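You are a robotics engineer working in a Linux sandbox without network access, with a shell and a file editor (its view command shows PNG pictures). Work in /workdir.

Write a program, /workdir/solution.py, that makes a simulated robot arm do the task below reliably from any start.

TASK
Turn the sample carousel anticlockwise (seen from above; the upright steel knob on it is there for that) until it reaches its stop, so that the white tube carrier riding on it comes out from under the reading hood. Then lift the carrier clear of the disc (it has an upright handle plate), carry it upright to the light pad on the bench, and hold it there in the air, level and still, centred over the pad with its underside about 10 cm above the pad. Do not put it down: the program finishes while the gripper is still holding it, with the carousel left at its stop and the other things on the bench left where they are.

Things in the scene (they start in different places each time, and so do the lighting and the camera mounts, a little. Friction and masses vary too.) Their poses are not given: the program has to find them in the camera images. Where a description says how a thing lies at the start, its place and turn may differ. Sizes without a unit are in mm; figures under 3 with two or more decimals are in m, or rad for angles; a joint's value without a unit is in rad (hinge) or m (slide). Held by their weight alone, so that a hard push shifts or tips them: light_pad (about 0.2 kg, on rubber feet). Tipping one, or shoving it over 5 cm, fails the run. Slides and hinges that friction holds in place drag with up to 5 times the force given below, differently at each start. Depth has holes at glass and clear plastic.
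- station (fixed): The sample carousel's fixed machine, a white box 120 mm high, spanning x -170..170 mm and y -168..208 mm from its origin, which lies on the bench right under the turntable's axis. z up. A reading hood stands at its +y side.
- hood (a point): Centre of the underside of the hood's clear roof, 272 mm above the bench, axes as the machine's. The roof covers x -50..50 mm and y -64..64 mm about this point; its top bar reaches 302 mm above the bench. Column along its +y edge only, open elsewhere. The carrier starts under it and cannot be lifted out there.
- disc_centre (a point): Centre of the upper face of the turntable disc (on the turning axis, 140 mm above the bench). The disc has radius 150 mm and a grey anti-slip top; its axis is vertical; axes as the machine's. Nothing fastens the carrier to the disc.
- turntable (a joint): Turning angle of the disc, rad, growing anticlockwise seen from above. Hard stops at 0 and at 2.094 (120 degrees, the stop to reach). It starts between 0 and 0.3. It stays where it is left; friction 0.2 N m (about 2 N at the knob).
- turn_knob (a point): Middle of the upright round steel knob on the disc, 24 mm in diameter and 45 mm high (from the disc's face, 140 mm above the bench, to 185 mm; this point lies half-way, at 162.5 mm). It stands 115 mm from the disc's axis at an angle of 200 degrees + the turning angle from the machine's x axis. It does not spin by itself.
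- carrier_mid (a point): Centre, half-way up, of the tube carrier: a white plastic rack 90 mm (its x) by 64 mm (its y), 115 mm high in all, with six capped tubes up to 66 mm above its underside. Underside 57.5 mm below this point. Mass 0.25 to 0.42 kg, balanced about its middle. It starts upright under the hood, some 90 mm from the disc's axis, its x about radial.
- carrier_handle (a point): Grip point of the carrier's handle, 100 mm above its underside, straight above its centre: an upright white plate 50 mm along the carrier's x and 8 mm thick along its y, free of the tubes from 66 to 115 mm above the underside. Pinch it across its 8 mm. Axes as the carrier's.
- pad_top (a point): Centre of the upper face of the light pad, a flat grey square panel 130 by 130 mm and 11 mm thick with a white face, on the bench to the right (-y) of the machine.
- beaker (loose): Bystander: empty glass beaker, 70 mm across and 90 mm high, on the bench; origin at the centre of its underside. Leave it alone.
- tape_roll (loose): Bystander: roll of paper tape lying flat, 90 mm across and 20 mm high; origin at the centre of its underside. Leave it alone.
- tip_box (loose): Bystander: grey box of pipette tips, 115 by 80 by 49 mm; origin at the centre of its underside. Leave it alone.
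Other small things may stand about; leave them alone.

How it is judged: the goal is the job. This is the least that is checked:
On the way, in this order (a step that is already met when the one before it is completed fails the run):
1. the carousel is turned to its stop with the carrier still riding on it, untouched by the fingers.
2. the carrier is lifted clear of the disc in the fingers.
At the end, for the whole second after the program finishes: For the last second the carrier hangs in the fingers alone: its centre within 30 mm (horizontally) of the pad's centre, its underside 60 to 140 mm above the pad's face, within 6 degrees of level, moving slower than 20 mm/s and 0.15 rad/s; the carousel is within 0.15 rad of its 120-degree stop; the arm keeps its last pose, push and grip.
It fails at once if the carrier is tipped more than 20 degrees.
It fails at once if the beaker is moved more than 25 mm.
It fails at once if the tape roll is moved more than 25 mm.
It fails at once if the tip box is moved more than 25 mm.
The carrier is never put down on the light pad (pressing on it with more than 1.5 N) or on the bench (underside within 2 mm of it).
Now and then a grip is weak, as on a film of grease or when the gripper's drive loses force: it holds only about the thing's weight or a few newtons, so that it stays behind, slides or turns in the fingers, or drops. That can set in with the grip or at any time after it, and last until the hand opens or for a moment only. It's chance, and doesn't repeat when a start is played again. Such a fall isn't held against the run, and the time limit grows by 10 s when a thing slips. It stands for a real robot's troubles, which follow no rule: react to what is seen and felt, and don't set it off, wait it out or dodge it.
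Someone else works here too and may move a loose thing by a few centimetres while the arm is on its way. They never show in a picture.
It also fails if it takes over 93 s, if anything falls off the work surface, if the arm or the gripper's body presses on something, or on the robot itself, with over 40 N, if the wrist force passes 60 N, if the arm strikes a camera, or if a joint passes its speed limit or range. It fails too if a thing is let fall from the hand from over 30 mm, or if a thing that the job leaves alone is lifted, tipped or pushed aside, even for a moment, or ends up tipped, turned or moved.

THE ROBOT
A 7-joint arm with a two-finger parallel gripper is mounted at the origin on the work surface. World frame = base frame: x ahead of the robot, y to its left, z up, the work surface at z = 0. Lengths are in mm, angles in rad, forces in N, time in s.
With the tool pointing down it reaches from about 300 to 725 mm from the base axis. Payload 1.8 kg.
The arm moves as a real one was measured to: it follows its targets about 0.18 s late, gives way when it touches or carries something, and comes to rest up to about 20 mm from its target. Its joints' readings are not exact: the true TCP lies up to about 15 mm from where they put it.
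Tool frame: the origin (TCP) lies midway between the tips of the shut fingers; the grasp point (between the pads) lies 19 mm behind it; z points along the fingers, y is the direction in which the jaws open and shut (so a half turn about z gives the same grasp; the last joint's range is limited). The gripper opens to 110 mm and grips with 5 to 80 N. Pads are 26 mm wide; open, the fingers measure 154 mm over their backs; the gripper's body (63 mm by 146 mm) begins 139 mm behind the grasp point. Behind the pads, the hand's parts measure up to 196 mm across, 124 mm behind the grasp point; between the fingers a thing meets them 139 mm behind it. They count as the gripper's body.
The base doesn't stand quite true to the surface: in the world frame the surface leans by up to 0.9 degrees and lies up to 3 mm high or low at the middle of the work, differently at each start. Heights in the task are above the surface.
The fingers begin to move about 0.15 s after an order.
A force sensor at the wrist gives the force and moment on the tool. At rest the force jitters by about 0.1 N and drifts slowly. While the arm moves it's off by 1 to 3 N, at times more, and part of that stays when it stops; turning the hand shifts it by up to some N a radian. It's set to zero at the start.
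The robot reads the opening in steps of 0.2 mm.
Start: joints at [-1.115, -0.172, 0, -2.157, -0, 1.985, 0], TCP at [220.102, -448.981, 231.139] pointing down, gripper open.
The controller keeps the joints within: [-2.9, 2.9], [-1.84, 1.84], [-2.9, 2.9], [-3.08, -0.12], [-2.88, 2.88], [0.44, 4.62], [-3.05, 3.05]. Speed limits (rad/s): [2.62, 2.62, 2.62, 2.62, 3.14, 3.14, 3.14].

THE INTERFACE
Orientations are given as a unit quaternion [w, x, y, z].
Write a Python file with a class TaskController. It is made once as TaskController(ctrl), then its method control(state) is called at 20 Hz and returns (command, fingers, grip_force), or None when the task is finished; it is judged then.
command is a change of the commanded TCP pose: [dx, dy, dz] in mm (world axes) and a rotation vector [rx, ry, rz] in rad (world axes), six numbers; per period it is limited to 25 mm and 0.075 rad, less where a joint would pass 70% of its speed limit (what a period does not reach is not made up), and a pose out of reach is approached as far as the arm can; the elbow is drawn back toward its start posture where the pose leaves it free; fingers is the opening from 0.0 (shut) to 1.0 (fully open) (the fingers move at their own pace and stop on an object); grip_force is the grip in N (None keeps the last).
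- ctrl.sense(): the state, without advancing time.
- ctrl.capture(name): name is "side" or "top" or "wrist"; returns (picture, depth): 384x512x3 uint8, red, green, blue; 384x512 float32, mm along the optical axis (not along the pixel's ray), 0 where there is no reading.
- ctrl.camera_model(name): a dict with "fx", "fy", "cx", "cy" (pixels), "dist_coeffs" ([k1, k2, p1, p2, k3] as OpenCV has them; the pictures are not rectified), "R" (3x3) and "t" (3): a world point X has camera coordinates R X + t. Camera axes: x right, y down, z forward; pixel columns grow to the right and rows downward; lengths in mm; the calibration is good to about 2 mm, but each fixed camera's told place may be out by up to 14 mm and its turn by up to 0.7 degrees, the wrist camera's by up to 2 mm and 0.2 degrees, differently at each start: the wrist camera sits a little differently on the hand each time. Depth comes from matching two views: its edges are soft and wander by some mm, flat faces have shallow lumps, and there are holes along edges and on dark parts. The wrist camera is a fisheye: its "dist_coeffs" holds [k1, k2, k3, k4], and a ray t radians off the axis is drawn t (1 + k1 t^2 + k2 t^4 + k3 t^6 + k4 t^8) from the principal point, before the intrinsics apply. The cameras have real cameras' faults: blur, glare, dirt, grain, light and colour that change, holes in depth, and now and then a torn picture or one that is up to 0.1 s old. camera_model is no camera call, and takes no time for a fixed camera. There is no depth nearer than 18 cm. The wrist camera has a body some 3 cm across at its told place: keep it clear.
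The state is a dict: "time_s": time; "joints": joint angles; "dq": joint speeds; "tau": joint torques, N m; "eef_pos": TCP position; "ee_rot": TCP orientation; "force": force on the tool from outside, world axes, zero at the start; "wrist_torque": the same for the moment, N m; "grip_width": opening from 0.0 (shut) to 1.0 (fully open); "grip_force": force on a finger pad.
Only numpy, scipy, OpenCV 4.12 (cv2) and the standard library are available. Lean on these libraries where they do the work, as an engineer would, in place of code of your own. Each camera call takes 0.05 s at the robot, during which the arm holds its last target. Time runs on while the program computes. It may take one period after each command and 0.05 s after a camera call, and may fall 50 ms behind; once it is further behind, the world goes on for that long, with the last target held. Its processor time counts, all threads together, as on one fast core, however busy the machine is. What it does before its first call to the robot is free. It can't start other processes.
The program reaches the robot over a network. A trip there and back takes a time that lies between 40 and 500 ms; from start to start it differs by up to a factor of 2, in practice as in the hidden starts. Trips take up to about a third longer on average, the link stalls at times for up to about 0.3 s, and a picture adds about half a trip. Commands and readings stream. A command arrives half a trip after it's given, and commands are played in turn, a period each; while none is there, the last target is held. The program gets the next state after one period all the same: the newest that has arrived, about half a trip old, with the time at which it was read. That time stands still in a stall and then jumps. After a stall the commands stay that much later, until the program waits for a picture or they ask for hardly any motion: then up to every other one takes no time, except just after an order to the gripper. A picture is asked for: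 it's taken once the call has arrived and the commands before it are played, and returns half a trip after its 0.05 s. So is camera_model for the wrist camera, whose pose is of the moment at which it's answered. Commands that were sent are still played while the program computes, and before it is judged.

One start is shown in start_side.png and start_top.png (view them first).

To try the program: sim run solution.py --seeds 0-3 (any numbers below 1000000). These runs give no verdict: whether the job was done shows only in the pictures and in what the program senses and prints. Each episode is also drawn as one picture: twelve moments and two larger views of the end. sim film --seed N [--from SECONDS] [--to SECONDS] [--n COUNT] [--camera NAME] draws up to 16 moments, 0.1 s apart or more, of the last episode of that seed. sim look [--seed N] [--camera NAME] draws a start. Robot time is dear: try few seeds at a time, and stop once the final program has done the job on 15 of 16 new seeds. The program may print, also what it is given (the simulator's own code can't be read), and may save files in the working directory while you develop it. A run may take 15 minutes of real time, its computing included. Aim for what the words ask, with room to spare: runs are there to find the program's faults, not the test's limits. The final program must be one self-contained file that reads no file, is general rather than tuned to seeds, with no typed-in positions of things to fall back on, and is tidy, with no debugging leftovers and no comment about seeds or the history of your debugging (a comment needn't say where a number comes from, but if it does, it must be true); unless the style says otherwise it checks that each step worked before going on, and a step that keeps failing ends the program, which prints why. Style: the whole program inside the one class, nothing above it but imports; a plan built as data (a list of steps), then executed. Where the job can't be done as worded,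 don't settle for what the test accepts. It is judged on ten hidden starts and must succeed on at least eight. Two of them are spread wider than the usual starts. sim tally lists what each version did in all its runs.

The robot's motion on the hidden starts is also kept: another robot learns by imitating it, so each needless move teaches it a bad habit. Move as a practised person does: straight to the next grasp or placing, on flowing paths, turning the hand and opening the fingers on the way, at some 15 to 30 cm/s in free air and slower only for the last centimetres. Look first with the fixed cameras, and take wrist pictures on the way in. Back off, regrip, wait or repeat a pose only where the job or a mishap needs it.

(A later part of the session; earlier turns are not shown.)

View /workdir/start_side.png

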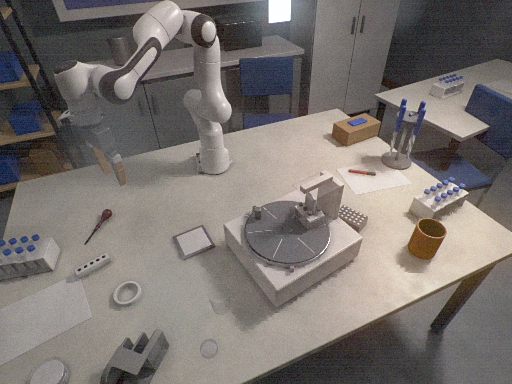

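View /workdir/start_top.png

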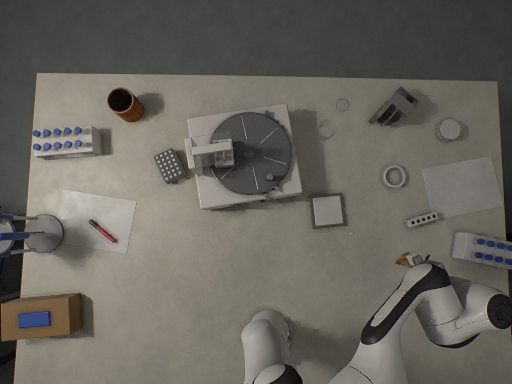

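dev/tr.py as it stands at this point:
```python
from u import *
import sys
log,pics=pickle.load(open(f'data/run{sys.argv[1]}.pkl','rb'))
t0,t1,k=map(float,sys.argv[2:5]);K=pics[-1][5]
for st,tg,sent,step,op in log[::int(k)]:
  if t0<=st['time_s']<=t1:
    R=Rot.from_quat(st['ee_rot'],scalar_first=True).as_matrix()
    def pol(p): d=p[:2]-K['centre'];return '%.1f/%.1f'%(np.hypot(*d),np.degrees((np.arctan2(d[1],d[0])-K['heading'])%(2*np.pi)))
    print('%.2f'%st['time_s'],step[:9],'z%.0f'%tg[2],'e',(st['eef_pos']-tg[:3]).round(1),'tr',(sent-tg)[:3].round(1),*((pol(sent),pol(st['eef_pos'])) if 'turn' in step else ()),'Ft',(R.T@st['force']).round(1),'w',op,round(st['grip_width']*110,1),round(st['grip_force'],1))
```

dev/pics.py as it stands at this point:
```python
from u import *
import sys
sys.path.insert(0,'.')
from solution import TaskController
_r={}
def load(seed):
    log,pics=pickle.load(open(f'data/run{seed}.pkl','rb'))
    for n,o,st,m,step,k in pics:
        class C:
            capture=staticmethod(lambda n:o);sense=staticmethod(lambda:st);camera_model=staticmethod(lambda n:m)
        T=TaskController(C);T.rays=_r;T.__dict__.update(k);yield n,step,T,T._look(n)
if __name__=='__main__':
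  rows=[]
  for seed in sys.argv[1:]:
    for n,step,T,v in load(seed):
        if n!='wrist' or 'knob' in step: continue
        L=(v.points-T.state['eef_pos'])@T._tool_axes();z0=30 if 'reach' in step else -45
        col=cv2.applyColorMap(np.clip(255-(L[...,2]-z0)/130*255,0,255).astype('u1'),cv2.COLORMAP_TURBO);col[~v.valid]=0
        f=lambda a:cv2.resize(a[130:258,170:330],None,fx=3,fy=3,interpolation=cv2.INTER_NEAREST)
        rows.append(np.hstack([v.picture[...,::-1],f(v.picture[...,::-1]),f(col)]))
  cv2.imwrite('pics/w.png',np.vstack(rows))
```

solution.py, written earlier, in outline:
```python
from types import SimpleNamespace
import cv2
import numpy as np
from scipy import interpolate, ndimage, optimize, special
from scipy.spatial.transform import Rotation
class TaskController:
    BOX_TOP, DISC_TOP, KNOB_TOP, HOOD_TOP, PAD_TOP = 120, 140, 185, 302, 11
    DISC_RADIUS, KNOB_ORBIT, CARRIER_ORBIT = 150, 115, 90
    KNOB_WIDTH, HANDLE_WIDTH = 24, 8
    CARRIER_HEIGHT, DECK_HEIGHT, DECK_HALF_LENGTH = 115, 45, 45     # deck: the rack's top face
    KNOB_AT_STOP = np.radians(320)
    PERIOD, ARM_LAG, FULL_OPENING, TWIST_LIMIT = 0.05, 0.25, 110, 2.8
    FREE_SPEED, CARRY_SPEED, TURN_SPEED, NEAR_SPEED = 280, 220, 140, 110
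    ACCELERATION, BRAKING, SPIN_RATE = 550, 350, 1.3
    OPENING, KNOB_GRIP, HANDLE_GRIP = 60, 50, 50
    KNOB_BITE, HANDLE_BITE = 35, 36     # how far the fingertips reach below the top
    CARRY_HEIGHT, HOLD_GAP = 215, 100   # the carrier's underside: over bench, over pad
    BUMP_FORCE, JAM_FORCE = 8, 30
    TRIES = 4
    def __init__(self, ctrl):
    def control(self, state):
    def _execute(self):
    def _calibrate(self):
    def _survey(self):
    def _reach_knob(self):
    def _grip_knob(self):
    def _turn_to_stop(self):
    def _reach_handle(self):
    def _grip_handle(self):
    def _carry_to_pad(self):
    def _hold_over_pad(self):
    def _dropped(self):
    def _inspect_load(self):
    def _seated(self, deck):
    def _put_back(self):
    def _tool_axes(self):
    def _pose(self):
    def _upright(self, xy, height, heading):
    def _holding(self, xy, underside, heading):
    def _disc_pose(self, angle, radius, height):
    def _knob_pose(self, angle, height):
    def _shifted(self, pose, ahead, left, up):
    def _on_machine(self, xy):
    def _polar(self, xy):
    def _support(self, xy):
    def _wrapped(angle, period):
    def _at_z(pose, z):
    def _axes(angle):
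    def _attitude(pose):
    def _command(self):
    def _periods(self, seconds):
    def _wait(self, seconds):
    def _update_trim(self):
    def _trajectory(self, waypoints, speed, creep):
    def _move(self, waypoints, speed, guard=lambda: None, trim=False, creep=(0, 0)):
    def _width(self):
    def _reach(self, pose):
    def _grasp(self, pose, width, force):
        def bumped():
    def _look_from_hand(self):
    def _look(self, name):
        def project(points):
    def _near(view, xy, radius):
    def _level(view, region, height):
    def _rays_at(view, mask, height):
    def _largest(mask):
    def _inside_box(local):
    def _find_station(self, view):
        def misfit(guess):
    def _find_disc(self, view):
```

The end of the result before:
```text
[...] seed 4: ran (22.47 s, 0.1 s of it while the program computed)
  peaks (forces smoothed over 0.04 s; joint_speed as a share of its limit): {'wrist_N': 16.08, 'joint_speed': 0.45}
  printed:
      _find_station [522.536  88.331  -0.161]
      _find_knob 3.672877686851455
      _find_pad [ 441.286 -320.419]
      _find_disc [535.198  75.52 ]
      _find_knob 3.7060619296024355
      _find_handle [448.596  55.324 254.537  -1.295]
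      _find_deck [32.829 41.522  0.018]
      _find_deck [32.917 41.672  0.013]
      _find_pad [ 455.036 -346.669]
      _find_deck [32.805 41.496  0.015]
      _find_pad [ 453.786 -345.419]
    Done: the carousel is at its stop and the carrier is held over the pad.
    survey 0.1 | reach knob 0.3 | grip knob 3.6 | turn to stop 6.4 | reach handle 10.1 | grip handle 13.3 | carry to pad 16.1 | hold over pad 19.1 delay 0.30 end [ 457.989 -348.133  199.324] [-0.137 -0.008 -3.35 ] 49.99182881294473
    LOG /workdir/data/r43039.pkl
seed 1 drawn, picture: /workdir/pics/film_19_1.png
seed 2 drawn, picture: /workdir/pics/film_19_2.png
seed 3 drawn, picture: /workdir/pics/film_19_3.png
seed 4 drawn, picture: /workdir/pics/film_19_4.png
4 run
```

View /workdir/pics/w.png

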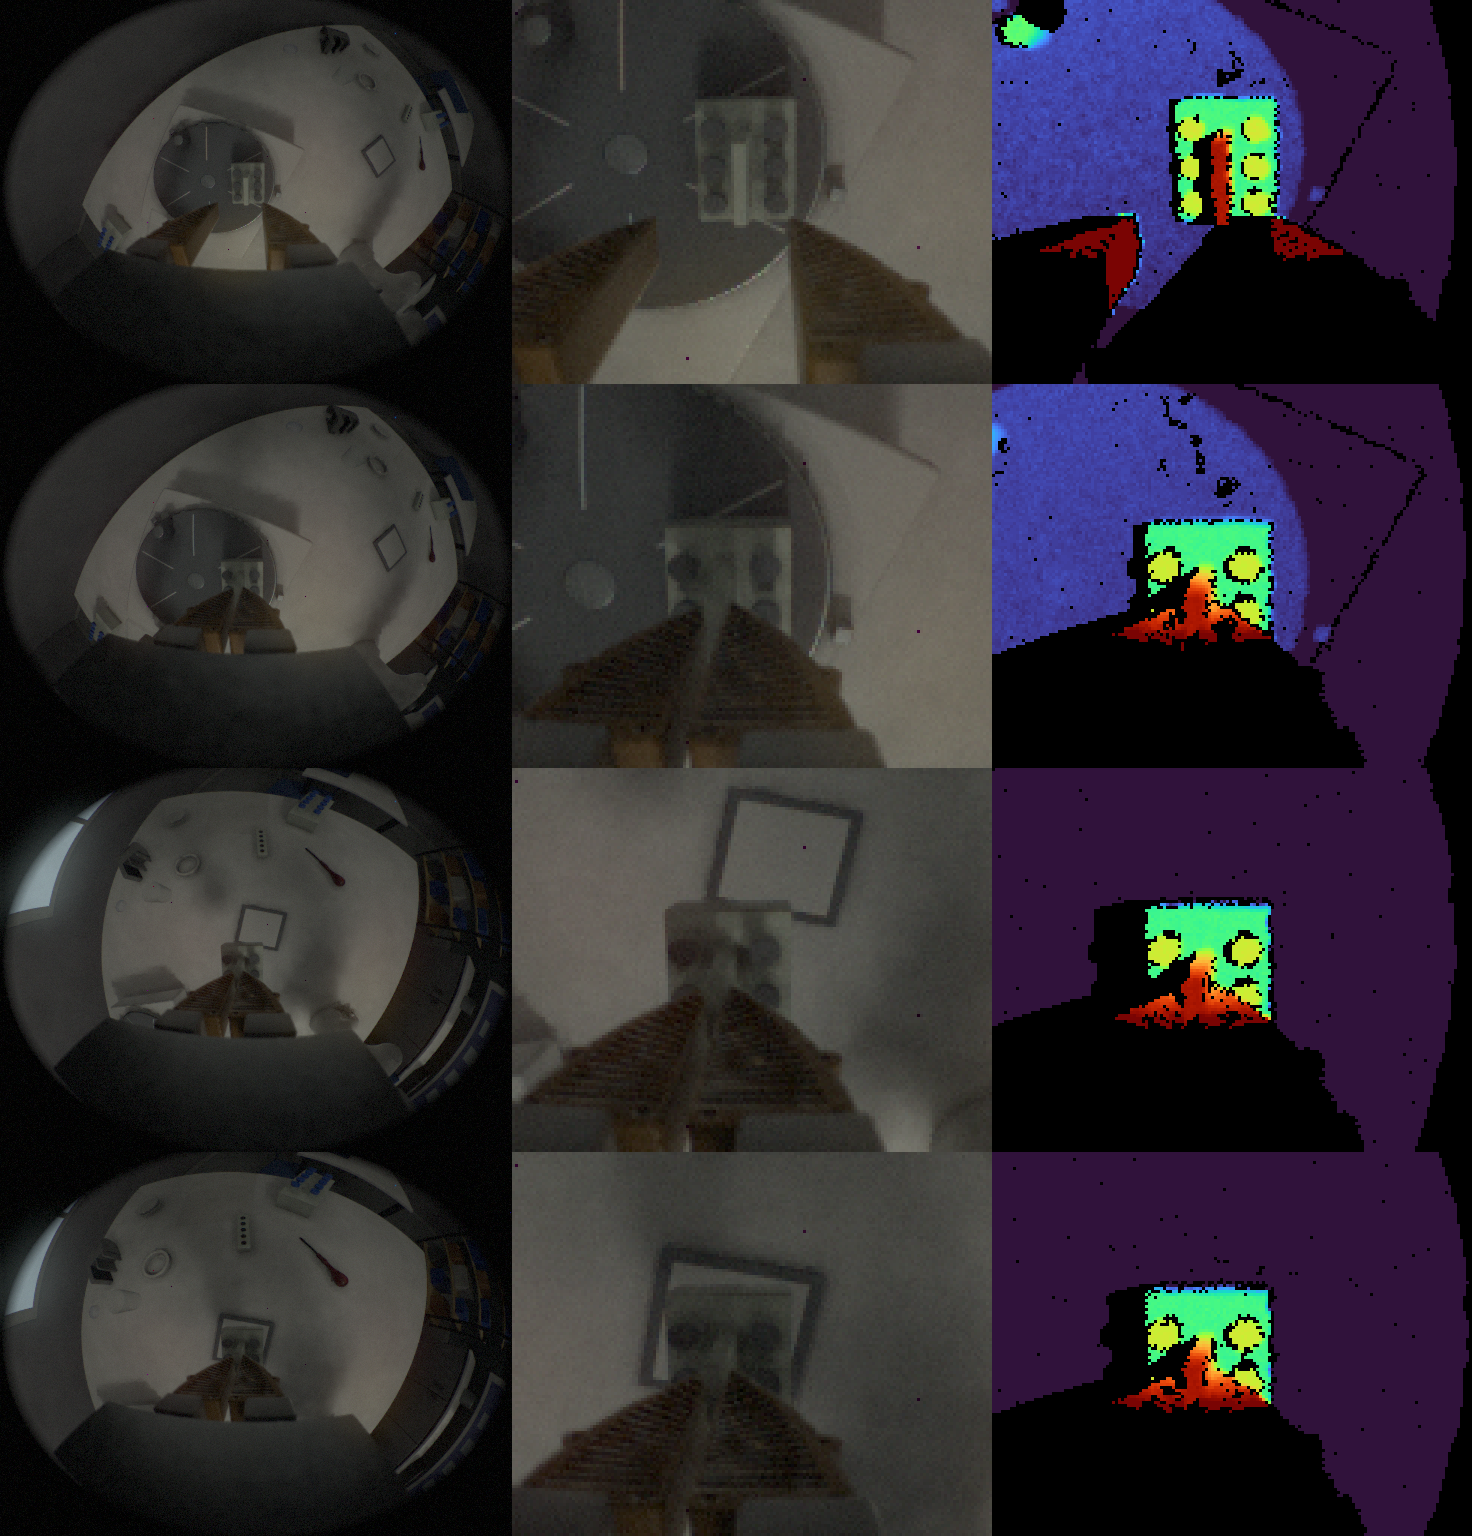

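```bash
cd /workdir; python3 dev/tr.py 4 3.5 17.3 3; python3 dev/tr.py 1 8.3 11 2
cat > dev/mg.py <<'E'
from pics import *
import solution
sc=[];_m=cv2.minMaxLoc
def mm(a): o=_m(a);sc.append(o[1]);return o
cv2.minMaxLoc=mm
fs=[];_l=solution.optimize.least_squares
def ls(*a,**k): o=_l(*a,**k);fs.append(o.fun.std());return o
solution.optimize.least_squares=ls
for seed in sys.argv[1:]:
  out=[]
  for n,step,T,v in load(seed):
    sc.clear()
    if step=='survey':
        x,y=v.points[...,0],v.points[...,1];T._level(v,(x>100)&(x<900)&(abs(y)<600),0);s=T._find_station(v)
        if s: T._find_pad(v,s[0]-[100,450],420);out.append('stn %.2f pad %.2f'%(fs[-1],max(sc)))
    elif step.startswith('reach') or step=='grip handle':
        T._level(v,T._near(v,T.centre,125),140);c=T._find_disc(v);out.append('disc %.2f'%fs[-1])
        if c is not None: T.centre=c
        a=T._find_knob(v);out.append('knob %s'%(a and round(np.degrees(a),1)))
    elif n=='wrist':
        T._level(v,T._near(v,T.pad,300),0);p=T._find_pad(v,T.pad,220);out.append('pad %.2f'%max(sc))
        d=T._find_deck(v)
        if 'hold' in step and d and p is not None:
            R=T._tool_axes();u=T.state['eef_pos']+R@[d.front-44,0,d.depth+45];nz=np.r_[-v.bench[:2],1]
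            out.append('OFF %.0f GAP %.0f TILT %.1f'%(np.linalg.norm(u[:2]-p),u@nz-v.bench[2]-11,np.degrees(np.linalg.norm(np.cross(R@[-d.pitch,0,1],nz)))))
  print(seed,' | '.join(out))
E
python3 dev/mg.py 1 2 3 4
```

```text
3.67 grip knob z230 e [-8.6 -0.9 -2.5] tr [1.9 0.3 0.7] Ft [-0.1 -0.2 -0. ] w 60 60.0 0.0
3.83 grip knob z225 e [-12.    3.3   1.5] tr [4.7 0.4 1.3] Ft [-0.2 -0.4  0. ] w 60 60.0 0.0
3.97 grip knob z215 e [-17.1  10.   12.4] tr [7.3 0.4 1.3] Ft [-0.   0.2  0.2] w 60 60.0 0.0
3.97 grip knob z200 e [-20.7  14.1  27.3] tr [9.9 0.4 1.3] Ft [-0.   0.2  0.2] w 60 60.0 0.0
4.28 grip knob z184 e [-9.7  6.7 36.2] tr [10.4  0.4  1.3] Ft [ 0.2 -0.5  0.9] w 60 60.0 0.0
4.42 grip knob z169 e [-5.7  3.8 45.2] tr [11.5  0.2  0.7] Ft [ 0.2 -0.1 -0.4] w 60 60.0 0.0
4.57 grip knob z160 e [ 1.2  0.7 45.9] tr [11.7 -0.1 -2. ] Ft [-0.8 -0.4 -0.1] w 60 60.0 0.0
4.72 grip knob z158 e [ 7.   0.1 33.3] tr [ 9.9 -0.2 -4.8] Ft [ 0.6 -0.7 -0. ] w 60 60.0 0.0
4.88 grip knob z158 e [ 8.7  0.4 16.4] tr [ 7.1 -0.3 -7.6] Ft [-0.5 -1.1 -0.6] w 60 60.0 0.0
5.02 grip knob z158 e [8.6 0.6 3.2] tr [ 4.3 -0.5 -9.3] Ft [ 0.1 -0.3  0.6] w 60 60.0 0.0
5.17 grip knob z158 e [ 7.   0.8 -4.5] tr [ 1.7 -0.7 -8.4] Ft [-0.1 -0.4  0.3] w 60 60.0 0.0
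5.33 grip knob z158 e [ 5.   1.  -7.4] tr [-0.3 -1.  -6.1] Ft [-0.1 -0.1 -0.1] w 60 60.0 0.0
5.47 grip knob z158 e [ 3.1  1.3 -9.7] tr [-1.7 -1.5 -3.3] Ft [ 0.2 -0.3  0.5] w 60 60.0 0.0
5.62 grip knob z158 e [  2.3   1.4 -10.3] tr [-2.5 -2.  -0.5] Ft [ 0.1 -0.4 -0.5] w 60 60.0 0.2
5.78 grip knob z158 e [  2.2   1.4 -10. ] tr [-2.8 -2.1  0.5] Ft [ 0.   0.  -0.1] w 0 60.0 0.0
5.92 grip knob z158 e [ 2.3  1.1 -8.8] tr [-2.8 -2.1  0.5] Ft [0.2 0.1 0.3] w 0 60.0 0.0
6.08 grip knob z158 e [ 3.1  0.7 -6.3] tr [-2.8 -2.1  0.5] Ft [-0.  -0.2  0. ] w 0 60.0 0.0
6.22 grip knob z158 e [ 3.7  0.4 -4.3] tr [-2.8 -2.1  0.5] Ft [-0.1 -0.4 -0.4] w 0 34.1 0.0
6.38 turn to s z158 e [ 1.7 -0.1 -4.4] tr [-2.8 -2.1  0.5] 118.4/212.9 113.5/212.9 Ft [ 1.5 -3.2  4.3] w 0 20.4 50.0
6.53 turn to s z158 e [ 0.   3.5 -4.5] tr [-2.8 -2.1  0.5] 118.3/214.8 113.4/212.9 Ft [ 1.5 -3.4  4.4] w 0 20.4 50.0
6.67 turn to s z159 e [-6.8 15.3 -4.8] tr [-2.8 -2.1  0.5] 118.1/221.4 113.4/212.9 Ft [ 1.5 -3.6  4.5] w 0 20.4 50.0
6.83 turn to s z159 e [-18.9  31.3  -5.2] tr [-2.8 -2.1  0.5] 118.0/231.2 113.4/212.9 Ft [ 1.  -3.9  4.9] w 0 20.4 50.0
6.97 turn to s z160 e [-34.2  45.3  -5.6] tr [-2.8 -2.1  0.5] 117.9/241.4 113.3/213.0 Ft [-0.9 -4.8  5.4] w 0 20.4 50.0
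7.12 turn to s z160 e [-48.6  50.2  -5.9] tr [-2.8 -2.1  0.5] 117.7/251.6 113.1/216.6 Ft [-0.2 -6.2  6. ] w 0 20.4 50.0
7.28 turn to s z160 e [-59.4  44.3  -6.2] tr [-2.8 -2.1  0.5] 117.4/261.8 112.8/224.7 Ft [-0.2 -6.9  4.6] w 0 20.4 50.1
7.42 turn to s z160 e [-67.2  33.8  -6.4] tr [-2.8 -2.1  0.5] 116.9/272.0 112.6/234.6 Ft [-0.2 -5.4  3.5] w 0 20.4 50.1
7.58 turn to s z160 e [-72.4  21.1  -6.5] tr [-2.8 -2.1  0.5] 116.5/282.3 112.6/244.9 Ft [ 0.  -3.   1.7] w 0 20.4 50.2
7.72 turn to s z160 e [-76.1   8.   -6.5] tr [-2.8 -2.1  0.5] 115.9/292.6 112.7/254.8 Ft [ 0.6 -2.   1.5] w 0 20.4 50.2
7.88 turn to s z160 e [-75.8  -6.2  -6.4] tr [-2.8 -2.1  0.5] 115.3/302.9 112.8/265.5 Ft [ 2.1 -1.4  1.9] w 0 20.4 50.1
8.03 turn to s z160 e [-72.9 -19.3  -6.3] tr [-2.8 -2.1  0.5] 114.8/312.8 113.0/275.8 Ft [ 0.4 -0.1  1.6] w 0 20.4 50.1
8.18 turn to s z160 e [-63.9 -27.7  -6.2] tr [-2.8 -2.1  0.5] 114.8/320.0 113.3/286.2 Ft [0.  1.8 2.1] w 0 20.4 50.0
8.32 turn to s z160 e [-49.6 -28.7  -6.2] tr [-2.8 -2.1  0.5] 115.1/323.9 113.6/296.6 Ft [0.9 0.9 2.1] w 0 20.4 50.0
8.47 turn to s z160 e [-35.2 -24.8  -6.3] tr [-2.8 -2.1  0.5] 115.5/326.4 113.9/306.6 Ft [-0.5  1.3  1.1] w 0 20.4 50.0
8.62 turn to s z160 e [-26.2 -20.8  -6.3] tr [-2.8 -2.1  0.5] 116.2/328.9 114.3/313.9 Ft [-2.3  2.2  0.8] w 0 20.4 50.0
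8.78 turn to s z160 e [-24.5 -20.3  -6.4] tr [-2.8 -2.1  0.5] 117.1/331.3 114.5/317.3 Ft [-3.1  1.7  0.3] w 0 20.4 50.0
8.93 turn to s z160 e [-26.2 -22.   -6.4] tr [-2.8 -2.1  0.5] 118.2/333.7 114.6/318.6 Ft [-4.5  1.2  0.5] w 0 20.4 50.0
9.07 turn to s z160 e [-28.4 -24.2  -6.4] tr [-2.8 -2.1  0.5] 119.4/336.0 114.7/319.6 Ft [-5.9  1.4  0.5] w 0 20.4 50.0
9.22 turn to s z160 e [-30.5 -26.1  -6.4] tr [-2.8 -2.1  0.5] 120.9/338.3 114.9/320.7 Ft [-6.4  1.8  0.4] w 0 20.4 50.0
9.38 turn to s z160 e [-32.1 -27.7  -6.5] tr [-2.8 -2.1  0.5] 122.6/340.5 115.0/322.0 Ft [-7.   1.1  0.3] w 0 20.4 50.0
9.53 turn to s z160 e [-33.7 -29.1  -6.5] tr [-2.8 -2.1  0.5] 124.4/342.7 115.2/323.4 Ft [-8.   1.3  0. ] w 0 20.4 50.0
9.68 turn to s z160 e [-36.2 -31.2  -6.5] tr [-2.8 -2.1  0.5] 126.3/344.7 115.3/324.2 Ft [-9.9  0.7 -0.1] w 0 20.4 50.0
9.82 turn to s z160 e [-38.5 -33.2  -6.5] tr [-2.8 -2.1  0.5] 127.6/345.9 115.3/324.2 Ft [-11.9   0.5   0.1] w 0 20.4 50.1
9.97 turn to s z160 e [-21.  -18.5  -6.5] tr [-2.8 -2.1  0.5] 119.0/336.0 115.3/324.1 Ft [-13.8  -0.   -0.2] w 60 20.4 50.1
10.12 reach han z161 e [-0.3 -1.4 -7. ] tr [0. 0. 0.] Ft [-15.   -0.5  -0.2] w 60 20.4 50.1
10.28 reach han z163 e [-0.4 -1.5 -9.5] tr [0. 0. 0.] Ft [-14.7  -1.   -1. ] w 60 20.4 50.1
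10.43 reach han z171 e [  5.8   0.4 -16.9] tr [0. 0. 0.] Ft [1.9 0.1 0.1] w 60 45.8 0.0
10.57 reach han z186 e [  9.2  -1.1 -31.2] tr [0. 0. 0.] Ft [0.2 0.4 0.4] w 60 59.5 0.0
10.72 reach han z205 e [  9.5  -5.3 -48.3] tr [0. 0. 0.] Ft [-0.5  0.3  0.7] w 60 60.0 0.0
10.87 reach han z225 e [ 17.2  -8.1 -62.1] tr [0. 0. 0.] Ft [0.2 0.1 0.3] w 60 60.0 0.0
11.03 reach han z242 e [ 26.5 -12.6 -68.5] tr [0. 0. 0.] Ft [ 1.1  0.1 -0.1] w 60 60.0 0.0
11.18 reach han z257 e [ 33.3 -17.9 -66.9] tr [0. 0. 0.] Ft [0.1 1.1 0.1] w 60 60.0 0.0
11.32 reach han z270 e [ 41.6 -21.8 -58.6] tr [0. 0. 0.] Ft [-0.1  0.1  1.2] w 60 60.0 0.0
11.47 reach han z281 e [ 50.8 -24.9 -49.5] tr [0. 0. 0.] Ft [ 1.6 -0.6  0.8] w 60 60.0 0.0
11.62 reach han z290 e [ 61.7 -28.1 -40.4] tr [0. 0. 0.] Ft [0.1 0.9 0.9] w 60 60.0 0.0
11.77 reach han z296 e [ 74.1 -32.  -32. ] tr [0. 0. 0.] Ft [1.  0.  0.4] w 60 60.0 0.0
11.93 reach han z300 e [ 80.2 -34.1 -23.4] tr [0. 0. 0.] Ft [-0.  1. -2.] w 60 60.0 0.0
12.07 reach han z302 e [ 79.6 -33.9 -15.9] tr [0. 0. 0.] Ft [ 0.6 -0.1 -0.3] w 60 60.0 0.0
12.22 reach han z302 e [ 71.9 -30.3  -9.3] tr [0. 0. 0.] Ft [0.3 0.3 0.7] w 60 60.0 0.0
12.38 reach han z303 e [ 58.3 -24.3  -4.3] tr [0. 0. 0.] Ft [ 1.1 -0.1 -1.5] w 60 60.0 0.0
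12.53 reach han z303 e [ 41.6 -16.8  -1.7] tr [0. 0. 0.] Ft [0.7 0.4 0.1] w 60 60.0 0.0
12.68 reach han z303 e [ 26.1 -10.5  -1.1] tr [0. 0. 0.] Ft [-1.  -0.5 -0.3] w 60 60.0 0.0
12.82 reach han z303 e [15.3 -6.9 -1.5] tr [0. 0. 0.] Ft [-0.5  0.1 -0. ] w 60 60.0 0.0
12.97 grip hand z303 e [ 9.7 -6.  -2. ] tr [-0.9  0.7  0.4] Ft [-0.2  0.2 -0.4] w 60 60.0 0.0
13.47 grip hand z300 e [ 6.7 -2.8 -0.5] tr [-3.4  2.6  1.3] Ft [-0.2 -0.2 -0.2] w 60 60.0 0.0
13.62 grip hand z291 e [4.6 5.8 8.7] tr [-5.5  2.9  1.3] Ft [-0.3 -0.2 -0. ] w 60 60.0 0.0
13.78 grip hand z276 e [ 1.2 12.9 21.9] tr [-6.6  2.9  1.3] Ft [-0.4  0.1 -0.2] w 60 60.0 0.0
13.93 grip hand z260 e [-3.4 11.1 32.3] tr [-6.6  2.9  1.3] Ft [-0.5  0.3 -0.7] w 60 60.0 0.0
14.07 grip hand z244 e [-4.   4.8 36.1] tr [-5.8  2.9  1.3] Ft [-0.6 -1.3  0. ] w 60 60.0 0.0
14.22 grip hand z232 e [-4.4  1.2 32. ] tr [-4.5  2.7  1.3] Ft [ 0.5  0.1 -0.1] w 60 60.0 0.0
14.38 grip hand z227 e [-5.9  1.4 21.1] tr [-2.6  2.3  1.3] Ft [ 0.1  0.3 -0. ] w 60 60.0 0.0
14.52 grip hand z226 e [-7.2  2.1  9.8] tr [-0.3  1.6  1.3] Ft [ 0.4  0.3 -0.3] w 60 60.0 0.0
14.68 grip hand z226 e [-7.1  1.9  2.5] tr [2.3 0.9 1.3] Ft [-0.5  0.2  0.4] w 60 60.0 0.0
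14.82 grip hand z226 e [-5.6  1.3  0.8] tr [4.5 0.3 1.2] Ft [ 0.3 -0.1  0. ] w 60 60.0 0.0
14.97 grip hand z226 e [-4.4  0.6  0.2] tr [6.1 0.  1.1] Ft [-0.1  0.2 -0.1] w 60 60.0 0.0
15.12 grip hand z226 e [-3.4 -0.  -0.5] tr [ 7.4 -0.   1.2] Ft [-0.2  0.1 -0. ] w 60 60.0 0.0
15.28 grip hand z226 e [-2.5 -0.4 -1.4] tr [8.4 0.1 1.6] Ft [ 0.4  0.1 -0.3] w 60 60.0 0.0
15.43 grip hand z226 e [-1.9 -0.4 -2.2] tr [8.4 0.1 1.6] Ft [-0.2  0.1 -0.2] w 0 60.0 0.0
15.57 grip hand z226 e [-1.2 -0.3 -2.2] tr [8.4 0.1 1.6] Ft [-0.1  0.1 -0.1] w 0 60.0 0.0
15.72 grip hand z226 e [-0.7 -0.1 -2. ] tr [8.4 0.1 1.6] Ft [ 0.1  0.2 -0.3] w 0 15.2 0.0
15.88 carry to  z226 e [-0.3  0.1 -2.1] tr [8.4 0.1 1.6] Ft [-0.   0.6 -0.6] w 0 6.0 50.0
16.27 carry to  z230 e [-0.3  0.1 -6.1] tr [8.4 0.1 1.6] Ft [-0.   0.6 -0.1] w 0 6.0 50.0
16.42 carry to  z245 e [ -0.3   0.9 -20.4] tr [8.4 0.1 1.6] Ft [-0.1  0.7  0.2] w 0 6.0 50.0
16.57 carry to  z270 e [  0.1   5.4 -45.7] tr [8.4 0.1 1.6] Ft [0.1 0.4 3.5] w 0 6.0 50.0
16.72 carry to  z296 e [  2.5  20.8 -66.5] tr [8.4 0.1 1.6] Ft [-0.2 -0.1  5.3] w 0 6.0 50.0
16.87 carry to  z307 e [  5.   47.3 -58.7] tr [8.4 0.1 1.6] Ft [-1.7 -0.2  4. ] w 0 6.0 50.0
17.02 carry to  z308 e [  8.7  70.6 -32.7] tr [8.4 0.1 1.6] Ft [-1.  -1.9  2.3] w 0 6.0 50.0
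17.17 carry to  z308 e [ 11.6  79.4 -13.5] tr [8.4 0.1 1.6] Ft [-1.9 -0.2  1.3] w 0 6.0 50.0
8.37 turn to s z156 e [-21.5 -50.7  -2.8] tr [ 0.5 -2.6  2.3] 116.0/321.2 115.3/294.7 Ft [-2.5  1.8 -0.1] w 0 20.4 50.0
8.47 turn to s z156 e [-15.1 -44.7  -2.8] tr [ 0.5 -2.6  2.3] 116.3/323.8 115.3/301.4 Ft [-2.6  2.6  1.1] w 0 20.4 50.0
8.57 turn to s z156 e [-10.5 -38.1  -2.8] tr [ 0.5 -2.6  2.3] 116.6/325.6 115.4/307.1 Ft [-3.5  2.   0.6] w 0 20.4 50.0
8.67 turn to s z156 e [ -7.9 -33.7  -2.8] tr [ 0.5 -2.6  2.3] 117.0/327.2 115.5/311.2 Ft [-4.7  1.2  0.5] w 0 20.4 50.0
8.76 turn to s z156 e [ -7.  -32.6  -2.8] tr [ 0.5 -2.6  2.3] 117.4/328.8 115.5/313.6 Ft [-5.6  1.6  0.2] w 0 20.4 50.0
8.87 turn to s z156 e [ -6.9 -33.6  -2.8] tr [ 0.5 -2.6  2.3] 118.0/330.4 115.6/314.8 Ft [-6.6  0.   0.2] w 0 20.4 50.0
8.97 turn to s z156 e [ -7.3 -35.9  -2.7] tr [ 0.5 -2.6  2.3] 118.6/332.0 115.6/315.3 Ft [-7.1 -0.2  0.4] w 0 20.4 50.0
9.07 turn to s z156 e [ -7.7 -38.2  -2.7] tr [ 0.5 -2.6  2.3] 119.4/333.5 115.6/315.7 Ft [-7.4 -0.3  0.5] w 0 20.4 50.0
9.17 turn to s z156 e [ -7.9 -40.3  -2.7] tr [ 0.5 -2.6  2.3] 120.2/335.1 115.7/316.3 Ft [-8.  -0.4  0.4] w 0 20.4 50.0
9.27 turn to s z156 e [ -8.2 -42.4  -2.6] tr [ 0.5 -2.6  2.3] 121.1/336.6 115.7/317.0 Ft [-8.  -0.5  0.4] w 0 20.4 50.0
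9.37 turn to s z156 e [ -8.5 -44.4  -2.6] tr [ 0.5 -2.6  2.3] 122.1/338.1 115.8/317.6 Ft [-9.  -0.6  0.3] w 0 20.4 50.0
9.47 turn to s z156 e [ -8.8 -46.4  -2.6] tr [ 0.5 -2.6  2.3] 123.2/339.6 115.8/318.3 Ft [-8.9 -1.   0.6] w 0 20.4 50.0
9.57 turn to s z156 e [ -9.1 -48.1  -2.5] tr [ 0.5 -2.6  2.3] 124.3/341.0 115.9/319.1 Ft [-9.4 -1.   0.2] w 0 20.4 50.0
9.67 turn to s z156 e [ -9.3 -49.7  -2.5] tr [ 0.5 -2.6  2.3] 125.6/342.5 116.0/319.9 Ft [-9.9 -0.9  0.6] w 0 20.4 50.0
9.75 turn to s z156 e [ -9.7 -51.6  -2.5] tr [ 0.5 -2.6  2.3] 126.9/343.8 116.0/320.6 Ft [-10.4  -1.3   0.2] w 0 20.4 50.0
9.87 turn to s z156 e [ -9.9 -52.5  -2.5] tr [ 0.5 -2.6  2.3] 128.1/345.1 116.1/321.6 Ft [-10.9  -1.3   0.7] w 0 20.4 50.0
9.96 turn to s z156 e [-10.1 -53.7  -2.4] tr [ 0.5 -2.6  2.3] 129.0/345.9 116.1/322.1 Ft [-12.2  -2.1   0.7] w 0 20.4 50.0
10.07 turn to s z156 e [-10.4 -54.6  -2.4] tr [ 0.5 -2.6  2.3] 129.5/346.3 116.0/322.1 Ft [-13.   -2.2   1. ] w 0 20.4 50.0
10.17 turn to s z156 e [-10.4 -54.8  -2.4] tr [ 0.5 -2.6  2.3] 129.6/346.4 116.0/322.1 Ft [-14.1  -2.7   0.6] w 0 20.4 50.1
10.27 turn to s z155 e [ -5.1 -29.8  -2.3] tr [ 0.5 -2.6  2.3] 120.2/335.4 116.0/322.0 Ft [-14.7  -2.7   0.9] w 60 20.4 50.1
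10.37 turn to s z155 e [ 0.3 -4.8 -2.2] tr [ 0.5 -2.6  2.3] 115.9/323.1 116.0/322.0 Ft [-15.1  -3.1   0.8] w 60 20.4 50.1
10.47 reach han z158 e [-0.3 -2.7 -5. ] tr [0. 0. 0.] Ft [-11.3  -4.3  -0.9] w 60 20.4 50.1
10.57 reach han z160 e [ 4.3  5.2 -8. ] tr [0. 0. 0.] Ft [ 2.7 -0.3  0.3] w 60 45.8 0.0
10.67 reach han z165 e [  8.8   6.2 -14. ] tr [0. 0. 0.] Ft [ 1.3 -0.5  0. ] w 60 58.2 0.0
10.77 reach han z173 e [  8.5   0.4 -22. ] tr [0. 0. 0.] Ft [ 0.4 -0.6  0.5] w 60 59.7 0.0
10.87 reach han z185 e [  8.2  -2.8 -30.8] tr [0. 0. 0.] Ft [ 0.1 -1.   0.2] w 60 60.0 0.0
10.97 reach han z198 e [ 10.8  -2.  -39.8] tr [0. 0. 0.] Ft [ 0.9 -0.4 -0.5] w 60 60.0 0.0
1 stn 0.09 pad 0.88 | disc 0.15 | knob 206.7 | disc 0.16 | knob 319.2 | disc 0.15 | knob 318.8 | pad 0.77 | pad 0.59 | OFF 10 GAP 101 TILT 1.5
2 stn 0.08 pad 0.80 | disc 0.15 | knob 212.6 | disc 0.16 | knob 318.0 | disc 0.16 | knob 317.6 | pad 0.71 | pad 0.57 | OFF 1 GAP 101 TILT 1.7
3 stn 0.08 pad 0.73 | disc 0.13 | knob 202.3 | disc 0.13 | knob 317.6 | disc 0.15 | knob 317.4 | pad 0.53 | pad 0.46 | OFF 4 GAP 101 TILT 1.8
4 stn 0.08 pad 0.82 | disc 0.13 | knob 212.3 | disc 0.16 | knob 319.2 | disc 0.16 | knob 318.9 | pad 0.78 | pad 0.55 | OFF 3 GAP 101 TILT 1.8
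```

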